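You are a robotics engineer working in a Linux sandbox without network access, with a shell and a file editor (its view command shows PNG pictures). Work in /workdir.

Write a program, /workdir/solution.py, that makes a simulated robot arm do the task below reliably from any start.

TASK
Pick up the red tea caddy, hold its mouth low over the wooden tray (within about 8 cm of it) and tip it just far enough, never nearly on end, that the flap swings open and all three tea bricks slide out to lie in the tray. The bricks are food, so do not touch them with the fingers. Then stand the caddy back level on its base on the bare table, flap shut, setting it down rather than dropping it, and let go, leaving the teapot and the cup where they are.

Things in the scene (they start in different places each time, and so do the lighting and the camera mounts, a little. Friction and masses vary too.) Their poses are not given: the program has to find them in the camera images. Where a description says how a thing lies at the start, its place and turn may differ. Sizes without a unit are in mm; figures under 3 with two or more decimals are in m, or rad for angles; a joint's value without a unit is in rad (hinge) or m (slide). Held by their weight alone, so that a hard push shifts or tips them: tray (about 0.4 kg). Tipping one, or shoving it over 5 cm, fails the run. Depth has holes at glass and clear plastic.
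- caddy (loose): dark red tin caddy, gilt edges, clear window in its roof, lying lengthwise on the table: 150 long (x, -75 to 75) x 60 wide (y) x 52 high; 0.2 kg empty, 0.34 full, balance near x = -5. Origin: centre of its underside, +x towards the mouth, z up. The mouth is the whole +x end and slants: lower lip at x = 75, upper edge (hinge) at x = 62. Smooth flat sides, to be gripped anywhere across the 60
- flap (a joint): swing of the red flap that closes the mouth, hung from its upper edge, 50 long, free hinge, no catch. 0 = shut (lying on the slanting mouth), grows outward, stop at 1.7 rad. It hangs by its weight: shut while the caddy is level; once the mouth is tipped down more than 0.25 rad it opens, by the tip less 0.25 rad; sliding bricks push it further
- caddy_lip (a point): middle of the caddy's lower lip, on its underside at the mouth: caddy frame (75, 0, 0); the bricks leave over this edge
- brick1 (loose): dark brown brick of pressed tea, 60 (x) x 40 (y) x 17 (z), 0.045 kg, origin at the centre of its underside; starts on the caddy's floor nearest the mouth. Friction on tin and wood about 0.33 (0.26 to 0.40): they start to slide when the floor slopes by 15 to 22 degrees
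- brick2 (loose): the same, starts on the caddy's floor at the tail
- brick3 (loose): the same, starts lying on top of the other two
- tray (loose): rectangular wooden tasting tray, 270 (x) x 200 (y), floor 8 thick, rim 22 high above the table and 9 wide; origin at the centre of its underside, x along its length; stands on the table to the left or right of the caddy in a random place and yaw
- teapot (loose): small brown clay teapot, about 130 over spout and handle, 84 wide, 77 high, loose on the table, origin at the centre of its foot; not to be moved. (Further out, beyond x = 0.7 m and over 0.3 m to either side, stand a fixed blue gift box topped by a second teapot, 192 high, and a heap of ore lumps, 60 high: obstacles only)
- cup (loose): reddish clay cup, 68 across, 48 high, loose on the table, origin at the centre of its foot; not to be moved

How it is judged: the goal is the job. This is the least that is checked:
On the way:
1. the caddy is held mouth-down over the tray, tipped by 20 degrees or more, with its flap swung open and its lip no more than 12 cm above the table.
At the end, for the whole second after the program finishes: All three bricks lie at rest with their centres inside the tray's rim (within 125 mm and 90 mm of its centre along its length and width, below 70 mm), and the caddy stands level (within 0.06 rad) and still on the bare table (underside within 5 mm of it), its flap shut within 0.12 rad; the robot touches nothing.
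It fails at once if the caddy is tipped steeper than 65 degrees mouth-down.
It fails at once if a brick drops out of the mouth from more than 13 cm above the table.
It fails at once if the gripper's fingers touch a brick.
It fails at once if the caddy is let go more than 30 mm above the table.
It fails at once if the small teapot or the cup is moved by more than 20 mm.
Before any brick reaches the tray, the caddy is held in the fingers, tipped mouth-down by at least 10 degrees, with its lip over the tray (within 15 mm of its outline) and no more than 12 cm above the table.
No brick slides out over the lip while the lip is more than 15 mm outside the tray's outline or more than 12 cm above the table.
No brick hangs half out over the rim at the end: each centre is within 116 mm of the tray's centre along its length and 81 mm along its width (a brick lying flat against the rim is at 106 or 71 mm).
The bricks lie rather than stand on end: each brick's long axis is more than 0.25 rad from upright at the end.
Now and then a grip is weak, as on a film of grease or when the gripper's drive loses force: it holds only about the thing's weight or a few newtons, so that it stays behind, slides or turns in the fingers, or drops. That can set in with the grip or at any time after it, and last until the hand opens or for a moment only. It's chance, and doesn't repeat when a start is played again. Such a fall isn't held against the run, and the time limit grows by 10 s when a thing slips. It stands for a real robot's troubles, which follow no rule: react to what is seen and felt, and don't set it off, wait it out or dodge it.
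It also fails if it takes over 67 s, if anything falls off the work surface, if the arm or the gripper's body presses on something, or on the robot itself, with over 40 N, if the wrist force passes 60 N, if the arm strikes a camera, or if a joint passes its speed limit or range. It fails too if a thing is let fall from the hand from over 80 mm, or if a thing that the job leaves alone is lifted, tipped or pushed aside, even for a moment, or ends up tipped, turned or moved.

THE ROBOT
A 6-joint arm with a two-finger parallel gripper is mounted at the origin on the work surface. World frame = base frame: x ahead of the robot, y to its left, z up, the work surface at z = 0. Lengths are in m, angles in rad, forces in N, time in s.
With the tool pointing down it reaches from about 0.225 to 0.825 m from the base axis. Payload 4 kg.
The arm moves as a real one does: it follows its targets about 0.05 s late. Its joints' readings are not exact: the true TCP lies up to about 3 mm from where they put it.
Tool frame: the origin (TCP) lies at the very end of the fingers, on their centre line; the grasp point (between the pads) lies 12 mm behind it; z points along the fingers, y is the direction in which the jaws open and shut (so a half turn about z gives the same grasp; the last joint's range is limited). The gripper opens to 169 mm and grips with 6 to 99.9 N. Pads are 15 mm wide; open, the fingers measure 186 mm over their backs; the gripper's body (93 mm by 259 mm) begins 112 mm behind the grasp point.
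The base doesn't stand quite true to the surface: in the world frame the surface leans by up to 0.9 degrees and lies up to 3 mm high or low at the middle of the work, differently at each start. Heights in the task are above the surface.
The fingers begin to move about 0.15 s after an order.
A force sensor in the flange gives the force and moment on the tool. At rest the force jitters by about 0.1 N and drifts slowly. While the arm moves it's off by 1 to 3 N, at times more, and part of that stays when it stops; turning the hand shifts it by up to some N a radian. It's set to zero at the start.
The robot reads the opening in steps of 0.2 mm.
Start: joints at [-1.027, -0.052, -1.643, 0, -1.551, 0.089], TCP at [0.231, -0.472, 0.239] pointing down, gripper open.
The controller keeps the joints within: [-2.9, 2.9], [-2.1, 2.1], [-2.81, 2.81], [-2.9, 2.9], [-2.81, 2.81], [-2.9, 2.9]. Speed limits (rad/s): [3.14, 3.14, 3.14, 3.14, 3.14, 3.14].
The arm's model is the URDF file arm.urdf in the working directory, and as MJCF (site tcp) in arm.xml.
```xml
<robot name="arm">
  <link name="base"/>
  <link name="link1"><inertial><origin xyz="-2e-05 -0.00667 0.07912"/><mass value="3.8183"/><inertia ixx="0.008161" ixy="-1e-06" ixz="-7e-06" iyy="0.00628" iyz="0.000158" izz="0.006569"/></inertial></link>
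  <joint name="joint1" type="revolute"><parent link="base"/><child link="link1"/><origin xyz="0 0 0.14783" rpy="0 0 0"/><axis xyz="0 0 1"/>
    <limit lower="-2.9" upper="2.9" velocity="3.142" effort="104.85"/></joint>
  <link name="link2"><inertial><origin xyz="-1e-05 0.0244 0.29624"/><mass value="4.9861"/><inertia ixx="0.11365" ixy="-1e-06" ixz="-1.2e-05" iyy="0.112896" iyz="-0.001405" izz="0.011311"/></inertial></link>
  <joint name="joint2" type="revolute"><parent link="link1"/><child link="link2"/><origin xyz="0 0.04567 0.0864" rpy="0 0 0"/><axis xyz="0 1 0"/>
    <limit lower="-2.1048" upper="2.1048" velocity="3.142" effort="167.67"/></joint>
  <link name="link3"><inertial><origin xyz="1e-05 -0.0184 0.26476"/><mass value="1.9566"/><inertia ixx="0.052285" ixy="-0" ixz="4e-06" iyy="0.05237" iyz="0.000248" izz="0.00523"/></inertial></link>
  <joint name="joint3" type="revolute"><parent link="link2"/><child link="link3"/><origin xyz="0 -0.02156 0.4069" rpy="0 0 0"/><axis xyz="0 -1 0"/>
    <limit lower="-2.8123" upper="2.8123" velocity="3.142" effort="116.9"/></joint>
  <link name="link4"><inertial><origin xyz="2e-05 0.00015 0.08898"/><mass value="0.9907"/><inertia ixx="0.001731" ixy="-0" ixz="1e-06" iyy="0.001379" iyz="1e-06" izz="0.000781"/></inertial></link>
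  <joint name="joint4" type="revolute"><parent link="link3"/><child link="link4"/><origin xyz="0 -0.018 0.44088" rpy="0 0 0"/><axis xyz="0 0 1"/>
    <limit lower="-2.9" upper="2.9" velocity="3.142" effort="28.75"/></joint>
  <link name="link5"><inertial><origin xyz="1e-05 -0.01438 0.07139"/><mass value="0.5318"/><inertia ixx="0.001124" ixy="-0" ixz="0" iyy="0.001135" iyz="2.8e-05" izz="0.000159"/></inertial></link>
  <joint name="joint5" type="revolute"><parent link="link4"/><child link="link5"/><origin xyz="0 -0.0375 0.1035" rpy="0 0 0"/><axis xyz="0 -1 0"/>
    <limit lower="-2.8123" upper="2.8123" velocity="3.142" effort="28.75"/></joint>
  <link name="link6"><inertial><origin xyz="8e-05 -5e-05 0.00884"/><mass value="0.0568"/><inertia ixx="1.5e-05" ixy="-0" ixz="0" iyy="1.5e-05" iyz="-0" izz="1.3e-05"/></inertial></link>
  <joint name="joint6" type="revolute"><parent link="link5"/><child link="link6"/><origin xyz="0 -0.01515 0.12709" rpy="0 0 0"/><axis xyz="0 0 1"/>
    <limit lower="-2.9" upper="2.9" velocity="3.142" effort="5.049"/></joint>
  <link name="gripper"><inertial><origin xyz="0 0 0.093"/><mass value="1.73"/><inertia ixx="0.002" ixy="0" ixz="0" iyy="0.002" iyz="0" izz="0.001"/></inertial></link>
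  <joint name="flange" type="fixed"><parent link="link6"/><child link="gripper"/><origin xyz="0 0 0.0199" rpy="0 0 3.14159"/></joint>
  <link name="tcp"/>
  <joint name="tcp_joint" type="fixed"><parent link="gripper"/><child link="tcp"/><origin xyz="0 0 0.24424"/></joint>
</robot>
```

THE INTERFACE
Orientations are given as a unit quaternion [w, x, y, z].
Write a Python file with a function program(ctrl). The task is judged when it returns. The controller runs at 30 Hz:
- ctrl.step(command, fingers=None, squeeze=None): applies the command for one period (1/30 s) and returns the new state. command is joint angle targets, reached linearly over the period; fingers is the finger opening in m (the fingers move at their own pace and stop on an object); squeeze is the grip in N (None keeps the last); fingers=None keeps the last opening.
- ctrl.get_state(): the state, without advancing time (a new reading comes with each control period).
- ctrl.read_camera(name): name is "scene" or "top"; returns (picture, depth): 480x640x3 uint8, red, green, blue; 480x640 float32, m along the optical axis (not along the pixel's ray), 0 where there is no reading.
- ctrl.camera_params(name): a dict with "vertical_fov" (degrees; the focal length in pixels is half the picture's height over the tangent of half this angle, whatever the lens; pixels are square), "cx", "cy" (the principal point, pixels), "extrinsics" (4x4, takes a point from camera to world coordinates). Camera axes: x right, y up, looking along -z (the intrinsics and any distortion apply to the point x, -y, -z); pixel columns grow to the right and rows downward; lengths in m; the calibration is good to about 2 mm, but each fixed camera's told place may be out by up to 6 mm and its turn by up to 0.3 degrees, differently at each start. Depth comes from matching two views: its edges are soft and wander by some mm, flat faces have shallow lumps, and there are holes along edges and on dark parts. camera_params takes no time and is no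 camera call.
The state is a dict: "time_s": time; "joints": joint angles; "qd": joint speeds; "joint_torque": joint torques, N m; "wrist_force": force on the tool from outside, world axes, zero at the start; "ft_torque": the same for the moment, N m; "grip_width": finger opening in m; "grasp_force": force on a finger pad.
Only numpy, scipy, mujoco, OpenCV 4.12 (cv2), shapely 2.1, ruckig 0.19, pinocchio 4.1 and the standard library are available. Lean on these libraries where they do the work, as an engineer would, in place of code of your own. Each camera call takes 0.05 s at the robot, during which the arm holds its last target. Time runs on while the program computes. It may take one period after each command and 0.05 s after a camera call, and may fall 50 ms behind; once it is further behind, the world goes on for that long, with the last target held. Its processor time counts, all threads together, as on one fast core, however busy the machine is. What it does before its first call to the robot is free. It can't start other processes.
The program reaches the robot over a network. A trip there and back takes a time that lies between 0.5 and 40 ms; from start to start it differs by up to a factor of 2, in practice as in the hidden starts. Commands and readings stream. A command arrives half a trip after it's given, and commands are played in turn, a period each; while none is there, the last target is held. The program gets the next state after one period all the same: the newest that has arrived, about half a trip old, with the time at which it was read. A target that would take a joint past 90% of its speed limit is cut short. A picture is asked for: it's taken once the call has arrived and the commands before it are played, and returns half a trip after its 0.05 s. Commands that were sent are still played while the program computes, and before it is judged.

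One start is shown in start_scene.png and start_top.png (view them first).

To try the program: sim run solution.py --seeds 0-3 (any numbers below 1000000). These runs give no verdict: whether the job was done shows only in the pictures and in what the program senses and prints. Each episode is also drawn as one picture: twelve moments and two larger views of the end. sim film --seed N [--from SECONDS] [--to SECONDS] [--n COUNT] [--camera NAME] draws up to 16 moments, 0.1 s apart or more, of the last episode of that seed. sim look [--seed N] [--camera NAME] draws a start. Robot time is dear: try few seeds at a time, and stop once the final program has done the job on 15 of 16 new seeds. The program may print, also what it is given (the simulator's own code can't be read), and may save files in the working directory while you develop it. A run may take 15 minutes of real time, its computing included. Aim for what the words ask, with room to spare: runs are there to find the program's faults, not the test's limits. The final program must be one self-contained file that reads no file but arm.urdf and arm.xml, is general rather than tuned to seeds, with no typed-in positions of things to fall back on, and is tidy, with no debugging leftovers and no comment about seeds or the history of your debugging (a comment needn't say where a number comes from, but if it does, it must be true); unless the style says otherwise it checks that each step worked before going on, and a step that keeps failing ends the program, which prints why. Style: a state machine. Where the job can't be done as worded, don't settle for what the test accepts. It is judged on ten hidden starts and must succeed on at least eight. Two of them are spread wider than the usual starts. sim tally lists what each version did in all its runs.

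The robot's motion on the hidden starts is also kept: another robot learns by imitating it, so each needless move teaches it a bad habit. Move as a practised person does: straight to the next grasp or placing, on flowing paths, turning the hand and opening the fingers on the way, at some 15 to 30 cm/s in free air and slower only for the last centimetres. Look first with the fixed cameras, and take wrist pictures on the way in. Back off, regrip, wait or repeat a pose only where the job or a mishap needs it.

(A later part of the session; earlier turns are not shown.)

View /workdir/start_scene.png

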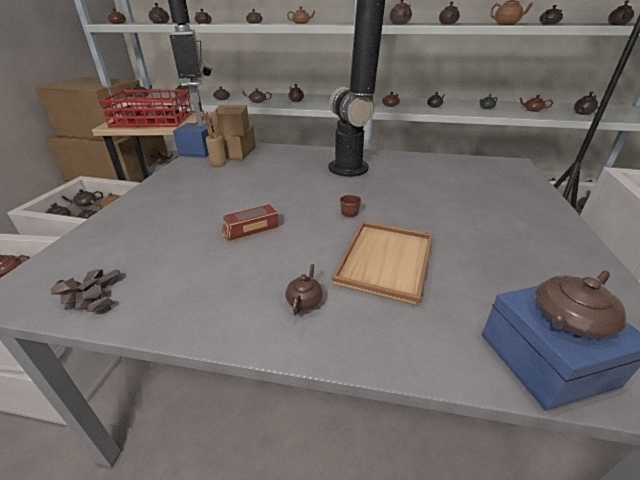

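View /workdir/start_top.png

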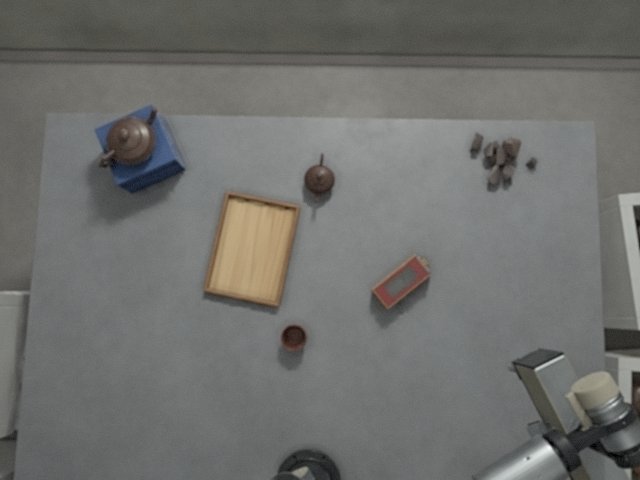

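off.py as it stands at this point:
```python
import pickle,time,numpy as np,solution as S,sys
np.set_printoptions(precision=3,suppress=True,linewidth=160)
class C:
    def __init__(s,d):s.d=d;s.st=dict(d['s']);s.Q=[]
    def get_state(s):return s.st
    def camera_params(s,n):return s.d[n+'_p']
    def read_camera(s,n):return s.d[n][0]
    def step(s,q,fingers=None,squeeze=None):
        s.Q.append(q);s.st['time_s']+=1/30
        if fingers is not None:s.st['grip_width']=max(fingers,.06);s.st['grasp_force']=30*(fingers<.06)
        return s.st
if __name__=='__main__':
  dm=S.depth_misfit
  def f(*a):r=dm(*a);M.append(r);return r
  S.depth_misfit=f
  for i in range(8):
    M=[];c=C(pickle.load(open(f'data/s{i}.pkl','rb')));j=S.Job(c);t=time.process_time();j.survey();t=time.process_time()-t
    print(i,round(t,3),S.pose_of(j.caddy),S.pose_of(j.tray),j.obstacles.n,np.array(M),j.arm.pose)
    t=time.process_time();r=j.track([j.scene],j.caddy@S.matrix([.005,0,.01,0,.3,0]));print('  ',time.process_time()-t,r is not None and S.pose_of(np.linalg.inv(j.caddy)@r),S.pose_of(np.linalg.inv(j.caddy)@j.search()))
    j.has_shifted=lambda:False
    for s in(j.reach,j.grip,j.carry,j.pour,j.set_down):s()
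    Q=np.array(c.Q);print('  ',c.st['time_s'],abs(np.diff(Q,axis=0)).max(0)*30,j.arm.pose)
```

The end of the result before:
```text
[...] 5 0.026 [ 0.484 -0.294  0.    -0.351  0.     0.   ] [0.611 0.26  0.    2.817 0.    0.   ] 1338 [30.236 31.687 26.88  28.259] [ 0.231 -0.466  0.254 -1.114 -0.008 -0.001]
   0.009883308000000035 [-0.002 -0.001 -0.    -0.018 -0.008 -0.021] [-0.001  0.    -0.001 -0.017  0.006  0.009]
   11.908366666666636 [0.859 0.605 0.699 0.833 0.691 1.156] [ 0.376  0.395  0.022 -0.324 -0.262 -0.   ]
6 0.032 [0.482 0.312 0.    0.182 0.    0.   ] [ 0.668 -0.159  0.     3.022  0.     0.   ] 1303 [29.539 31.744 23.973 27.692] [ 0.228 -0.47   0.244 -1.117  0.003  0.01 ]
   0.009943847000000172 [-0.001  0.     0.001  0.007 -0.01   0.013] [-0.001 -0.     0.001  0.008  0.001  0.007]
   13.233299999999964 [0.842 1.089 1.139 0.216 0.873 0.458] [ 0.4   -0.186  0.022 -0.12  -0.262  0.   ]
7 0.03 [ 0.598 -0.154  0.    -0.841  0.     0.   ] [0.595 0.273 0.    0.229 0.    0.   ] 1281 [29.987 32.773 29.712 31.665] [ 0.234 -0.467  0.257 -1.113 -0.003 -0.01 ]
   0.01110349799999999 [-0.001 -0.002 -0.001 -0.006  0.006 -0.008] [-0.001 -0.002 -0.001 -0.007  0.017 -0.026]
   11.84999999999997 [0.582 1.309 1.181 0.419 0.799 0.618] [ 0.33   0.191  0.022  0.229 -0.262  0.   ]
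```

```bash
cd /workdir; cat > wrap.txt <<'E'

import pickle as _pk, time as _tm
class _Log:
    def __init__(s,c): s.c=c; s.L=[]; s.F=[]; s.job=None; s.name=''; s.t0=0; s.seen={}; s.n=0
    def get_state(s): return s.c.get_state()
    def camera_params(s,n): return s.c.camera_params(n)
    def read_camera(s,n):
        r=s.c.read_camera(n); j=s.job
        s.F.append((n,s.name,j.arm.state['time_s'],r,j.arm.pose.copy(),j.in_hand)); return r
    def step(s,q,fingers=None,squeeze=None):
        s.n+=1
        if fingers is not None: s.f=fingers
        if FAULT and s.name==FAULT[0] and s.seen[s.name]==1:
            if FAULT[1]<=s.n<FAULT[1]+FAULT[2]: fingers=FAULT[3]
            elif s.n==FAULT[1]+FAULT[2]: fingers=s.f
        st=s.c.step(q,fingers=fingers,squeeze=squeeze); s.L.append((s.name,st,s.job.arm.pose.copy(),q)); return st
def program(ctrl):
    lg=_Log(ctrl); j=lg.job=Job(lg)
    def w(n):
        f=getattr(j,n)
        def g():
            lg.name=n; lg.n=0; lg.seen[n]=lg.seen.get(n,0)+1; print('[%s %.1f]'%(n,j.arm.state['time_s']),end=' '); return f()
        g.__name__=n; setattr(j,n,g)
    for n in 'survey reach grip carry pour set_down release verify rescue recover'.split():
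        if hasattr(j,n): w(n)
    try: j.run()
    except Abort as e: print('Stopped:',e)
    finally:
        key='%05d'%(abs(ctrl.camera_params('top')['extrinsics'][0,3])*1e5)
        print('log',key)
        _pk.dump(dict(L=lg.L,F=lg.F,top_p=ctrl.camera_params('top'),scene_p=ctrl.camera_params('scene')),open('data/l%s%s.pkl'%(key,'f' if FAULT else ''),'wb'))
E
cat > go.sh <<'E'
f=dev.py; [ -n "$2" ] && f=dev_fault.py
(cat solution.py; echo "FAULT=${2:-None}"; cat wrap.txt) > $f; sim run $f --seeds $1
E
time sh go.sh 0-1; ls . pics
```

```text
seed 0: ran (14.95 s)
  peaks (forces smoothed over 0.04 s; joint_speed as a share of its limit): {'wrist_N': 8.17, 'joint_speed': 0.62}
  printed:
    [survey 0.0] [reach 0.0] [grip 4.0] [carry 4.4] [pour 6.7] [set_down 9.9] [release 12.3] [verify 13.5] [ 0.3396 -0.3316 -0.002   0.158   0.     -0.    ] [ 0.3454 -0.331  -0.0004  0.1709  0.0019 -0.0034]
    log 44213
seed 1: ran (11.37 s)
  peaks (forces smoothed over 0.04 s; joint_speed as a share of its limit): {'wrist_N': 5.71, 'joint_speed': 0.44}
  printed:
    [survey 0.0] [reach 0.0] [grip 3.1] [carry 3.5]   6.5 s: the caddy slid 9 mm and turned 6 degrees in the fingers
    [set_down 6.5] [release 8.7] [verify 9.9] [ 0.5402  0.0796  0.0013 -0.0614  0.     -0.    ] [ 0.5423  0.0856 -0.     -0.0555  0.0116  0.0116]
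    log 44275
seed 0 drawn, picture: /workdir/pics/film_10_0.png
seed 1 drawn, picture: /workdir/pics/film_10_1.png
2 run
.:
arm.urdf
arm.xml
cap.py
data
dev.py
go.sh
off.py
per.py
pics
solution.py
start_scene.png
start_top.png
v.py
v2.py
v3.py
wrap.txt

pics:
all_scene.png
all_top.png
film_10_0.png
film_10_1.png
h.png
r.png
z0.png
z1.png

real	0m12.426s
user	0m0.028s
sys	0m0.006s
```

View /workdir/pics/film_10_0.png

```bash
cd /workdir; cat > rep.py <<'E'
import pickle,sys,numpy as np,cv2,solution as S
from off import C
def load(k):
    d=pickle.load(open(f'data/l{k}.pkl','rb'));d['s']=d['L'][0][1]
    for f in d['F'][:2]:d[f[0]]=[f[3]]
    j=S.Job(C(d));j.survey();return d,j
def proj(cam,p):
    A=np.c_[(cam.rays[0,600]-cam.rays[0,0])/600,(cam.rays[400,0]-cam.rays[0,0])/400,cam.rays[0,0]];u=np.linalg.solve(A,(p-cam.eye).T).T;return u[:,:2]/u[:,2:]
V=np.array([[x,y,z] for y in(-.03,.03) for x,z in[(-.075,0),(.075,0),(.062,.052),(-.075,.052)]])
def tile(cam,Ts,k=3):
    c=proj(cam,Ts[0][None,:3,3])[0].astype(int);o=np.clip(c-[75,60],0,[490,350])
    im=cv2.resize(cam.rgb[o[1]:o[1]+130,o[0]:o[0]+150,::-1],None,fx=k,fy=k,interpolation=2)
    m=im//2;up=lambda a:cv2.resize(a[o[1]:o[1]+130,o[0]:o[0]+150].astype('u1'),None,fx=k,fy=k,interpolation=0)
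    m=cv2.applyColorMap(up(np.clip((cam.eye[2]+cam.rays[...,2]*cam.depth)/.1*255,0,255)),cv2.COLORMAP_TURBO)
    m[up(S.red_mask(cam))>0]=(255,255,255);m[up(cam.depth==0)>0]=0
    for T,col in zip(Ts,[(0,255,0),(255,255,0)]):
        if T is None:continue
        u=((proj(cam,S.to_parent(T,V))-o+.5)*k).astype('i4')
        cv2.polylines(im,[u[:4],u[4:]]+[u[[i,i+4]] for i in range(4)],True,col)
    return np.hstack([im,m])
if __name__=='__main__':
  T=[]
  for k in sys.argv[1:]:
    d,j=load(k)
    for n,name,t,r,pose,ih in d['F'][2:]:
        cam=getattr(j,n);cam.rgb,cam.depth=r;g=S.matrix(pose)@ih
        if name in('verify','recover'):g[2,3]=0
        s=j.track([cam],g);print(k,n,name,t,s is not None and S.pose_of(np.linalg.inv(g)@s))
        T.append(tile(cam,[g,s]))
  T+=[T[0]*0]*(len(T)%2);cv2.imwrite('pics/t.png',np.vstack([np.hstack(T[i:i+2]) for i in range(0,len(T),2)]))
E
cat > lg.py <<'E'
import pickle,sys,numpy as np
np.set_printoptions(precision=3,suppress=True,linewidth=200)
d=pickle.load(open(f'data/l{sys.argv[1]}.pkl','rb'));a,b,k=map(float,sys.argv[2:5])
for n,s,p,q in d['L'][::int(k)]:
    if a<=s['time_s']<=b:print(n,'%.2f'%s['time_s'],p[:5],'w%.1f g%.1f'%(s['grip_width']*1e3,s['grasp_force']),s['wrist_force'].round(1),s['ft_torque'].round(2))
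E
python rep.py 44213 44275; python lg.py 44213 3.9 13 3
```

View /workdir/pics/t.png

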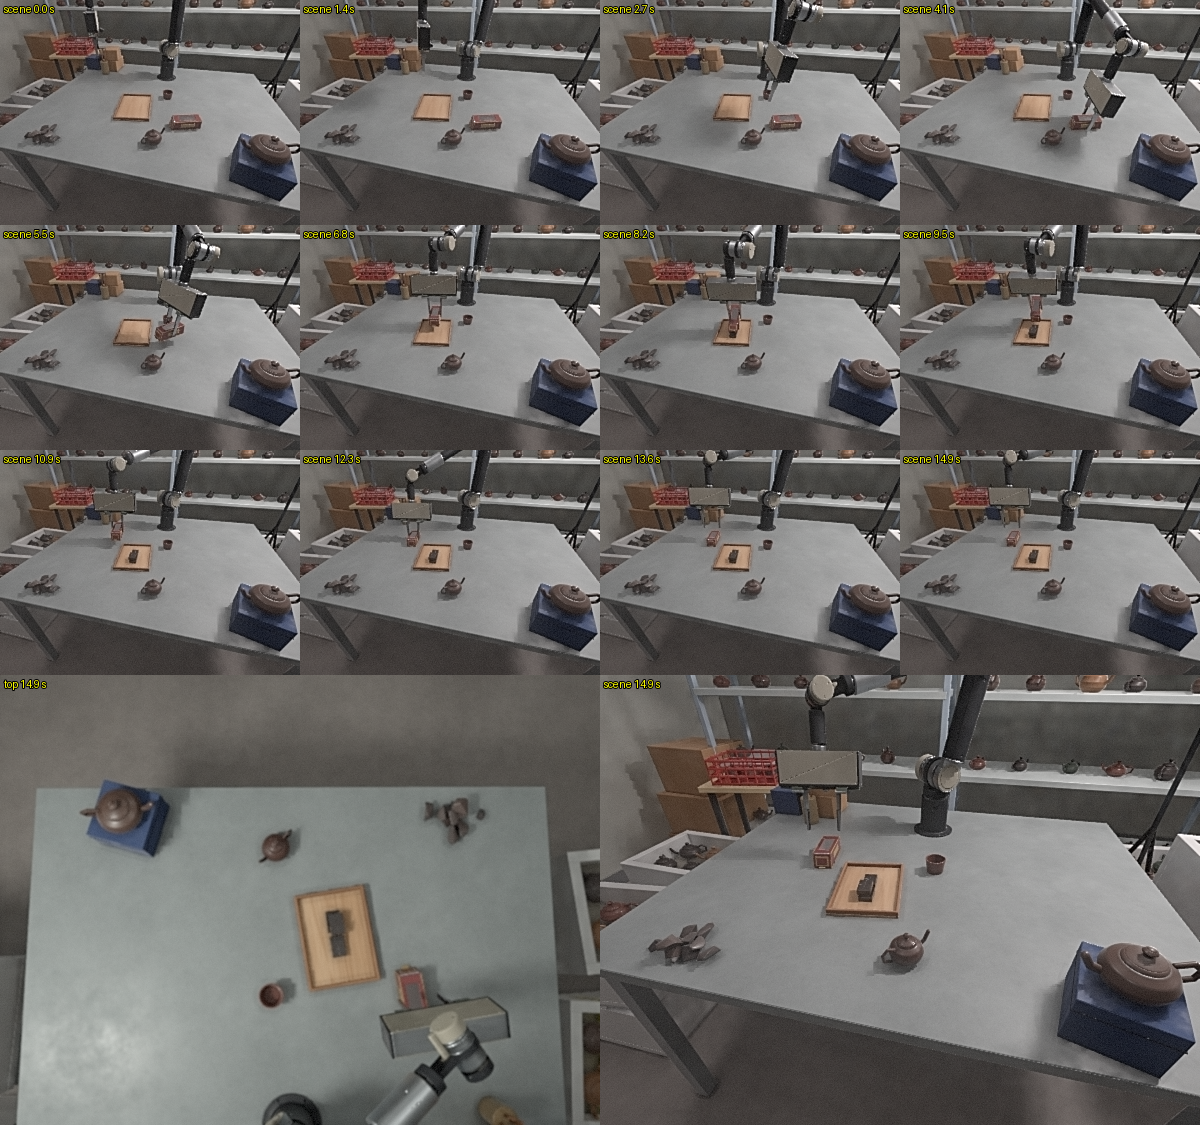

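```text
44213 scene carry 6.65 [ 0.003  0.002  0.002  0.004 -0.007  0.028]
44213 scene pour 9.9417 [ 0.006  0.002  0.002  0.002 -0.01   0.009]
44213 top verify 13.5333 [ 0.004 -0.001 -0.     0.017  0.007 -0.034]
44213 scene verify 13.5333 [ 0.006  0.001 -0.     0.029  0.001  0.03 ]
44275 scene carry 6.5167 [-0.012 -0.    -0.002  0.029  0.105  0.098]
44275 top verify 9.9417 [ 0.014 -0.006  0.001  0.78   0.076 -0.055]
44275 scene verify 9.9417 [ 0.002  0.008 -0.     0.005  0.006  0.034]
reach 3.95 [ 0.616  0.183  0.032 -1.255 -0.262] w95.0 g0.0 [ 0.7 -0.3 -2.1] [0.42 0.14 0.  ]
grip 4.05 [ 0.616  0.183  0.032 -1.255 -0.262] w95.0 g0.0 [ 0.8 -0.2 -1.3] [0.41 0.11 0.  ]
grip 4.15 [ 0.616  0.183  0.032 -1.255 -0.262] w95.0 g0.0 [ 0.6  0.  -1.1] [0.41 0.11 0.  ]
grip 4.25 [ 0.616  0.183  0.032 -1.255 -0.262] w84.8 g0.0 [ 0.9 -0.1 -1.3] [0.41 0.12 0.01]
grip 4.35 [ 0.616  0.183  0.032 -1.255 -0.262] w61.4 g1.0 [ 1.  -1.8 -2. ] [ 0.27  0.35 -0.06]
carry 4.45 [ 0.616  0.183  0.032 -1.255 -0.262] w59.8 g30.0 [ 0.4 -0.6 -0.8] [ 0.26  0.27 -0.04]
carry 4.55 [ 0.616  0.183  0.034 -1.255 -0.262] w59.8 g30.0 [ 0.4 -0.5 -0.7] [ 0.27  0.27 -0.04]
carry 4.65 [ 0.616  0.183  0.041 -1.255 -0.262] w59.8 g30.0 [ 1.  -0.6 -8.1] [ 0.68  0.23 -0.  ]
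carry 4.75 [ 0.616  0.183  0.053 -1.255 -0.262] w59.8 g30.0 [ 0.4 -1.6 -7. ] [ 0.66  0.24 -0.01]
carry 4.85 [ 0.616  0.183  0.066 -1.255 -0.262] w59.8 g30.0 [ 1.2 -1.2 -6.3] [0.64 0.19 0.01]
carry 4.95 [ 0.615  0.181  0.078 -1.248 -0.261] w59.8 g30.0 [ 1.9  0.4 -5.1] [0.7  0.11 0.03]
carry 5.05 [ 0.611  0.174  0.085 -1.217 -0.258] w59.8 g30.0 [ 3.9  2.2 -5.1] [ 0.98 -0.21  0.12]
carry 5.15 [ 0.603  0.16   0.087 -1.154 -0.253] w59.8 g30.0 [ 0.   1.2 -5.5] [0.79 0.1  0.03]
carry 5.25 [ 0.592  0.139  0.087 -1.062 -0.245] w59.8 g30.0 [ 0.7 -0.6 -5. ] [0.73 0.21 0.03]
carry 5.35 [ 0.579  0.115  0.087 -0.957 -0.236] w59.8 g30.0 [-0.1  0.4 -4.8] [0.58 0.35 0.01]
carry 5.45 [ 0.566  0.091  0.087 -0.851 -0.227] w59.8 g30.0 [-3.9 -0.4 -4.2] [ 0.33  0.72 -0.06]
carry 5.55 [ 0.552  0.067  0.087 -0.744 -0.218] w59.8 g30.0 [-2.2  0.9 -4. ] [0.43 0.47 0.02]
carry 5.65 [ 0.539  0.043  0.087 -0.637 -0.208] w59.8 g30.0 [-3.7  0.  -4.7] [0.33 0.53 0.01]
carry 5.75 [ 0.526  0.018  0.087 -0.531 -0.199] w59.8 g30.0 [-3.3 -0.9 -4.9] [0.27 0.56 0.01]
carry 5.85 [ 0.512 -0.006  0.086 -0.424 -0.19 ] w59.8 g30.0 [-4.2 -0.8 -5.8] [0.21 0.61 0.02]
carry 5.95 [ 0.499 -0.03   0.086 -0.318 -0.181] w59.8 g30.0 [-4.1 -0.8 -4.5] [0.12 0.68 0.01]
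carry 6.05 [ 0.486 -0.054  0.086 -0.211 -0.172] w59.8 g30.0 [-5.4 -1.  -4.9] [0.07 0.6  0.04]
carry 6.15 [ 0.473 -0.078  0.086 -0.105 -0.162] w59.8 g30.0 [-6.7 -1.2 -4.5] [0.01 0.64 0.04]
carry 6.25 [ 0.46  -0.102  0.086 -0.002 -0.153] w59.8 g30.0 [-7.9 -2.7 -4.7] [-0.09  0.66  0.06]
carry 6.35 [ 0.449 -0.121  0.086  0.081 -0.146] w59.8 g30.0 [-8.8 -7.5 -3.9] [-0.74  0.78 -0.04]
carry 6.45 [ 0.443 -0.132  0.086  0.133 -0.142] w59.8 g30.0 [-8.5 -4.4 -5.1] [-0.38  0.75  0.04]
carry 6.55 [ 0.44  -0.137  0.086  0.155 -0.14 ] w59.8 g30.0 [-9.2 -5.4 -5.3] [-0.37  0.71  0.05]
carry 6.65 [ 0.44  -0.138  0.086  0.158 -0.14 ] w59.8 g30.0 [-7.7 -4.  -5. ] [-0.27  0.63  0.06]
pour 6.81 [ 0.44  -0.138  0.086  0.158 -0.139] w59.8 g30.0 [-8.  -3.7 -5.2] [-0.2   0.64  0.07]
pour 6.91 [ 0.44  -0.138  0.085  0.158 -0.133] w59.8 g30.0 [-8.7 -3.2 -4.4] [-0.2   0.67  0.08]
pour 7.01 [ 0.441 -0.138  0.084  0.158 -0.118] w59.8 g30.0 [-8.1 -3.9 -4.7] [-0.21  0.58  0.07]
pour 7.11 [ 0.442 -0.138  0.082  0.158 -0.096] w59.8 g30.0 [-8.5 -3.2 -4.3] [-0.19  0.57  0.07]
pour 7.21 [ 0.443 -0.138  0.08   0.158 -0.07 ] w59.8 g30.0 [-8.1 -3.4 -4.5] [-0.18  0.48  0.07]
pour 7.31 [ 0.444 -0.137  0.077  0.158 -0.044] w59.8 g30.0 [-7.7 -3.7 -4.6] [-0.18  0.4   0.07]
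pour 7.41 [ 0.445 -0.137  0.076  0.158 -0.017] w59.8 g30.0 [-8.2 -3.4 -4.4] [-0.16  0.33  0.07]
pour 7.51 [ 0.446 -0.137  0.077  0.158  0.01 ] w59.8 g30.0 [-8.  -3.  -4.4] [-0.14  0.25  0.07]
pour 7.61 [ 0.447 -0.137  0.078  0.158  0.038] w59.8 g30.0 [-8.5 -3.4 -4.5] [-0.12  0.25  0.08]
pour 7.71 [ 0.449 -0.137  0.08   0.158  0.067] w59.8 g30.0 [-8.2 -3.2 -4. ] [-0.13  0.12  0.09]
pour 7.81 [ 0.45  -0.136  0.081  0.158  0.097] w59.8 g30.0 [-7.8 -3.5 -4. ] [-0.11  0.08  0.08]
pour 7.91 [ 0.451 -0.136  0.083  0.158  0.127] w59.8 g30.0 [-8.  -3.  -3.4] [-0.1  -0.01  0.07]
pour 8.01 [ 0.452 -0.136  0.085  0.158  0.157] w59.8 g30.0 [-8.3 -3.8 -3.5] [-0.07 -0.04  0.08]
pour 8.11 [ 0.453 -0.136  0.087  0.158  0.187] w59.8 g30.0 [-8.1 -3.6 -2.8] [-0.05 -0.14  0.09]
pour 8.21 [ 0.454 -0.136  0.089  0.158  0.216] w59.8 g30.0 [-8.6 -3.3 -1.7] [-0.07 -0.22  0.09]
pour 8.31 [ 0.454 -0.136  0.09   0.158  0.241] w59.8 g30.0 [-7.8 -3.7 -2. ] [-0.04 -0.32  0.09]
pour 8.41 [ 0.451 -0.136  0.092  0.158  0.259] w59.8 g30.0 [-7.4 -3.6 -2. ] [-0.03 -0.38  0.08]
pour 8.51 [ 0.446 -0.137  0.094  0.158  0.271] w59.8 g30.0 [-7.9 -2.6 -1.8] [-0.01 -0.33  0.08]
pour 8.61 [ 0.44  -0.138  0.096  0.158  0.278] w59.8 g30.0 [-7.  -4.1 -2.3] [-0.02 -0.46  0.08]
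pour 8.71 [ 0.433 -0.139  0.098  0.158  0.285] w59.8 g30.0 [-7.6 -4.1 -1.2] [-0.01 -0.39  0.09]
pour 8.81 [ 0.427 -0.14   0.099  0.158  0.291] w59.8 g30.0 [-7.7 -3.5 -2. ] [-0.03 -0.35  0.08]
pour 8.91 [ 0.42  -0.141  0.101  0.158  0.298] w59.8 g30.0 [-7.7 -4.2 -1.2] [-0.03 -0.4   0.09]
pour 9.01 [ 0.414 -0.142  0.103  0.158  0.304] w59.8 g30.0 [-7.9 -3.8 -0.9] [-0.03 -0.43  0.09]
pour 9.11 [ 0.407 -0.143  0.105  0.158  0.311] w59.8 g30.0 [-8.2 -3.9 -1.5] [-0.01 -0.46  0.09]
pour 9.21 [ 0.4   -0.144  0.107  0.158  0.317] w59.8 g30.0 [-8.2 -4.2 -1.7] [-0.   -0.48  0.09]
pour 9.31 [ 0.394 -0.145  0.108  0.158  0.324] w59.8 g30.0 [-7.7 -4.1 -1.5] [-0.01 -0.48  0.09]
pour 9.41 [ 0.387 -0.146  0.11   0.158  0.331] w59.8 g30.0 [-8.2 -3.8 -0.4] [-0.02 -0.49  0.1 ]
pour 9.51 [ 0.38  -0.147  0.112  0.158  0.337] w59.8 g30.0 [-7.8 -3.6 -1.4] [-0.01 -0.53  0.11]
pour 9.61 [ 0.375 -0.148  0.114  0.158  0.343] w59.8 g30.0 [-7.1 -4.1 -0.3] [-0.01 -0.5   0.1 ]
pour 9.71 [ 0.371 -0.149  0.115  0.158  0.347] w59.8 g30.0 [-8.1 -3.8 -1.3] [ 0.   -0.49  0.11]
pour 9.81 [ 0.369 -0.149  0.115  0.158  0.349] w59.8 g30.0 [-7.9 -3.9 -0.7] [ 0.  -0.5  0.1]
pour 9.91 [ 0.368 -0.149  0.115  0.158  0.349] w59.8 g30.0 [-7.9 -3.7 -0.6] [ 0.01 -0.53  0.09]
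set_down 10.07 [ 0.368 -0.15   0.115  0.158  0.348] w59.8 g30.0 [-7.4 -3.7 -0.4] [ 0.04 -0.57  0.09]
set_down 10.17 [ 0.368 -0.153  0.115  0.158  0.338] w59.8 g30.0 [-7.7 -1.9 -0.8] [ 0.15 -0.52  0.04]
set_down 10.27 [ 0.366 -0.162  0.113  0.158  0.306] w59.8 g30.0 [-7.5 -2.1 -1.5] [ 0.18 -0.57  0.03]
set_down 10.37 [ 0.363 -0.179  0.111  0.158  0.251] w59.8 g30.0 [-6.9 -2.5 -1.9] [ 0.17 -0.47  0.04]
set_down 10.47 [ 0.36  -0.201  0.107  0.158  0.177] w59.8 g30.0 [-6.5 -1.9 -1.5] [ 0.06 -0.31  0.07]
set_down 10.57 [ 0.356 -0.225  0.104  0.158  0.097] w59.8 g30.0 [-7.7 -4.2 -1.7] [-0.07 -0.08  0.08]
set_down 10.67 [ 0.352 -0.249  0.1    0.158  0.017] w59.8 g30.0 [-7.  -4.2 -0.9] [-0.1   0.12  0.07]
set_down 10.77 [ 0.348 -0.272  0.096  0.158 -0.063] w59.8 g30.0 [-8.6 -4.2 -2.4] [-0.16  0.27  0.08]
set_down 10.87 [ 0.344 -0.296  0.093  0.158 -0.14 ] w59.8 g30.0 [-9.7 -4.2 -3.7] [-0.15  0.58  0.08]
set_down 10.97 [ 0.341 -0.314  0.089  0.158 -0.203] w59.8 g30.0 [-8.9 -4.9 -4.3] [-0.41  0.81  0.04]
set_down 11.07 [ 0.339 -0.326  0.085  0.158 -0.243] w59.8 g30.0 [-8.4 -5.3 -4.4] [-0.44  0.87  0.02]
set_down 11.17 [ 0.338 -0.331  0.078  0.158 -0.259] w59.8 g30.0 [-9.2 -4.6 -4.2] [-0.39  0.88  0.  ]
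set_down 11.27 [ 0.338 -0.332  0.069  0.158 -0.262] w59.8 g30.0 [-8.4 -4.1 -3.4] [-0.29  0.88  0.04]
set_down 11.37 [ 0.338 -0.332  0.06   0.158 -0.262] w59.8 g30.0 [-8.  -4.3 -4. ] [-0.29  0.88  0.05]
set_down 11.47 [ 0.338 -0.332  0.051  0.158 -0.262] w59.8 g30.0 [-7.8 -3.8 -5.7] [-0.25  0.88  0.06]
set_down 11.57 [ 0.338 -0.332  0.045  0.158 -0.262] w59.8 g30.0 [-7.7 -3.4 -5.2] [-0.25  0.9   0.06]
set_down 11.67 [ 0.338 -0.332  0.042  0.158 -0.262] w59.8 g30.0 [-7.6 -3.9 -4.7] [-0.25  0.88  0.06]
set_down 11.77 [ 0.338 -0.332  0.04   0.158 -0.262] w59.8 g30.0 [-7.5 -3.8 -4.3] [-0.25  0.86  0.04]
set_down 11.87 [ 0.338 -0.332  0.038  0.158 -0.262] w59.8 g30.0 [-7.8 -3.7 -4.3] [-0.25  0.86  0.07]
set_down 11.97 [ 0.338 -0.332  0.037  0.158 -0.262] w59.8 g30.0 [-7.3 -3.5 -4.5] [-0.24  0.85  0.05]
set_down 12.07 [ 0.338 -0.332  0.035  0.158 -0.262] w59.8 g30.0 [-7.2 -3.8 -4.4] [-0.24  0.87  0.06]
set_down 12.17 [ 0.338 -0.332  0.033  0.158 -0.262] w59.8 g30.0 [-7.6 -3.6 -4.6] [-0.23  0.87  0.06]
set_down 12.27 [ 0.338 -0.332  0.031  0.158 -0.262] w59.8 g30.0 [-8.  -2.8 -2.1] [-0.18  0.83  0.08]
release 12.37 [ 0.338 -0.332  0.03   0.158 -0.262] w59.8 g30.0 [-8.6 -2.   7.1] [-0.04  0.58  0.12]
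release 12.47 [ 0.338 -0.332  0.03   0.158 -0.262] w60.1 g1.2 [-7.8 -2.4  1.2] [-0.09  0.67  0.07]
release 12.57 [ 0.338 -0.332  0.03   0.158 -0.262] w77.4 g0.0 [-7.4 -3.  -1.5] [-0.2   0.68  0.06]
release 12.67 [ 0.338 -0.332  0.031  0.158 -0.262] w92.6 g0.0 [-7.7 -3.4 -1.6] [-0.19  0.68  0.06]
release 12.77 [ 0.338 -0.332  0.035  0.158 -0.262] w94.7 g0.0 [-7.2 -3.7 -2.1] [-0.24  0.67  0.05]
release 12.87 [ 0.338 -0.332  0.045  0.158 -0.262] w95.0 g0.0 [-8.1 -3.4 -3.4] [-0.2   0.74  0.07]
release 12.97 [ 0.338 -0.332  0.06   0.158 -0.262] w95.0 g0.0 [-7.1 -3.7 -1.7] [-0.22  0.7   0.06]
```

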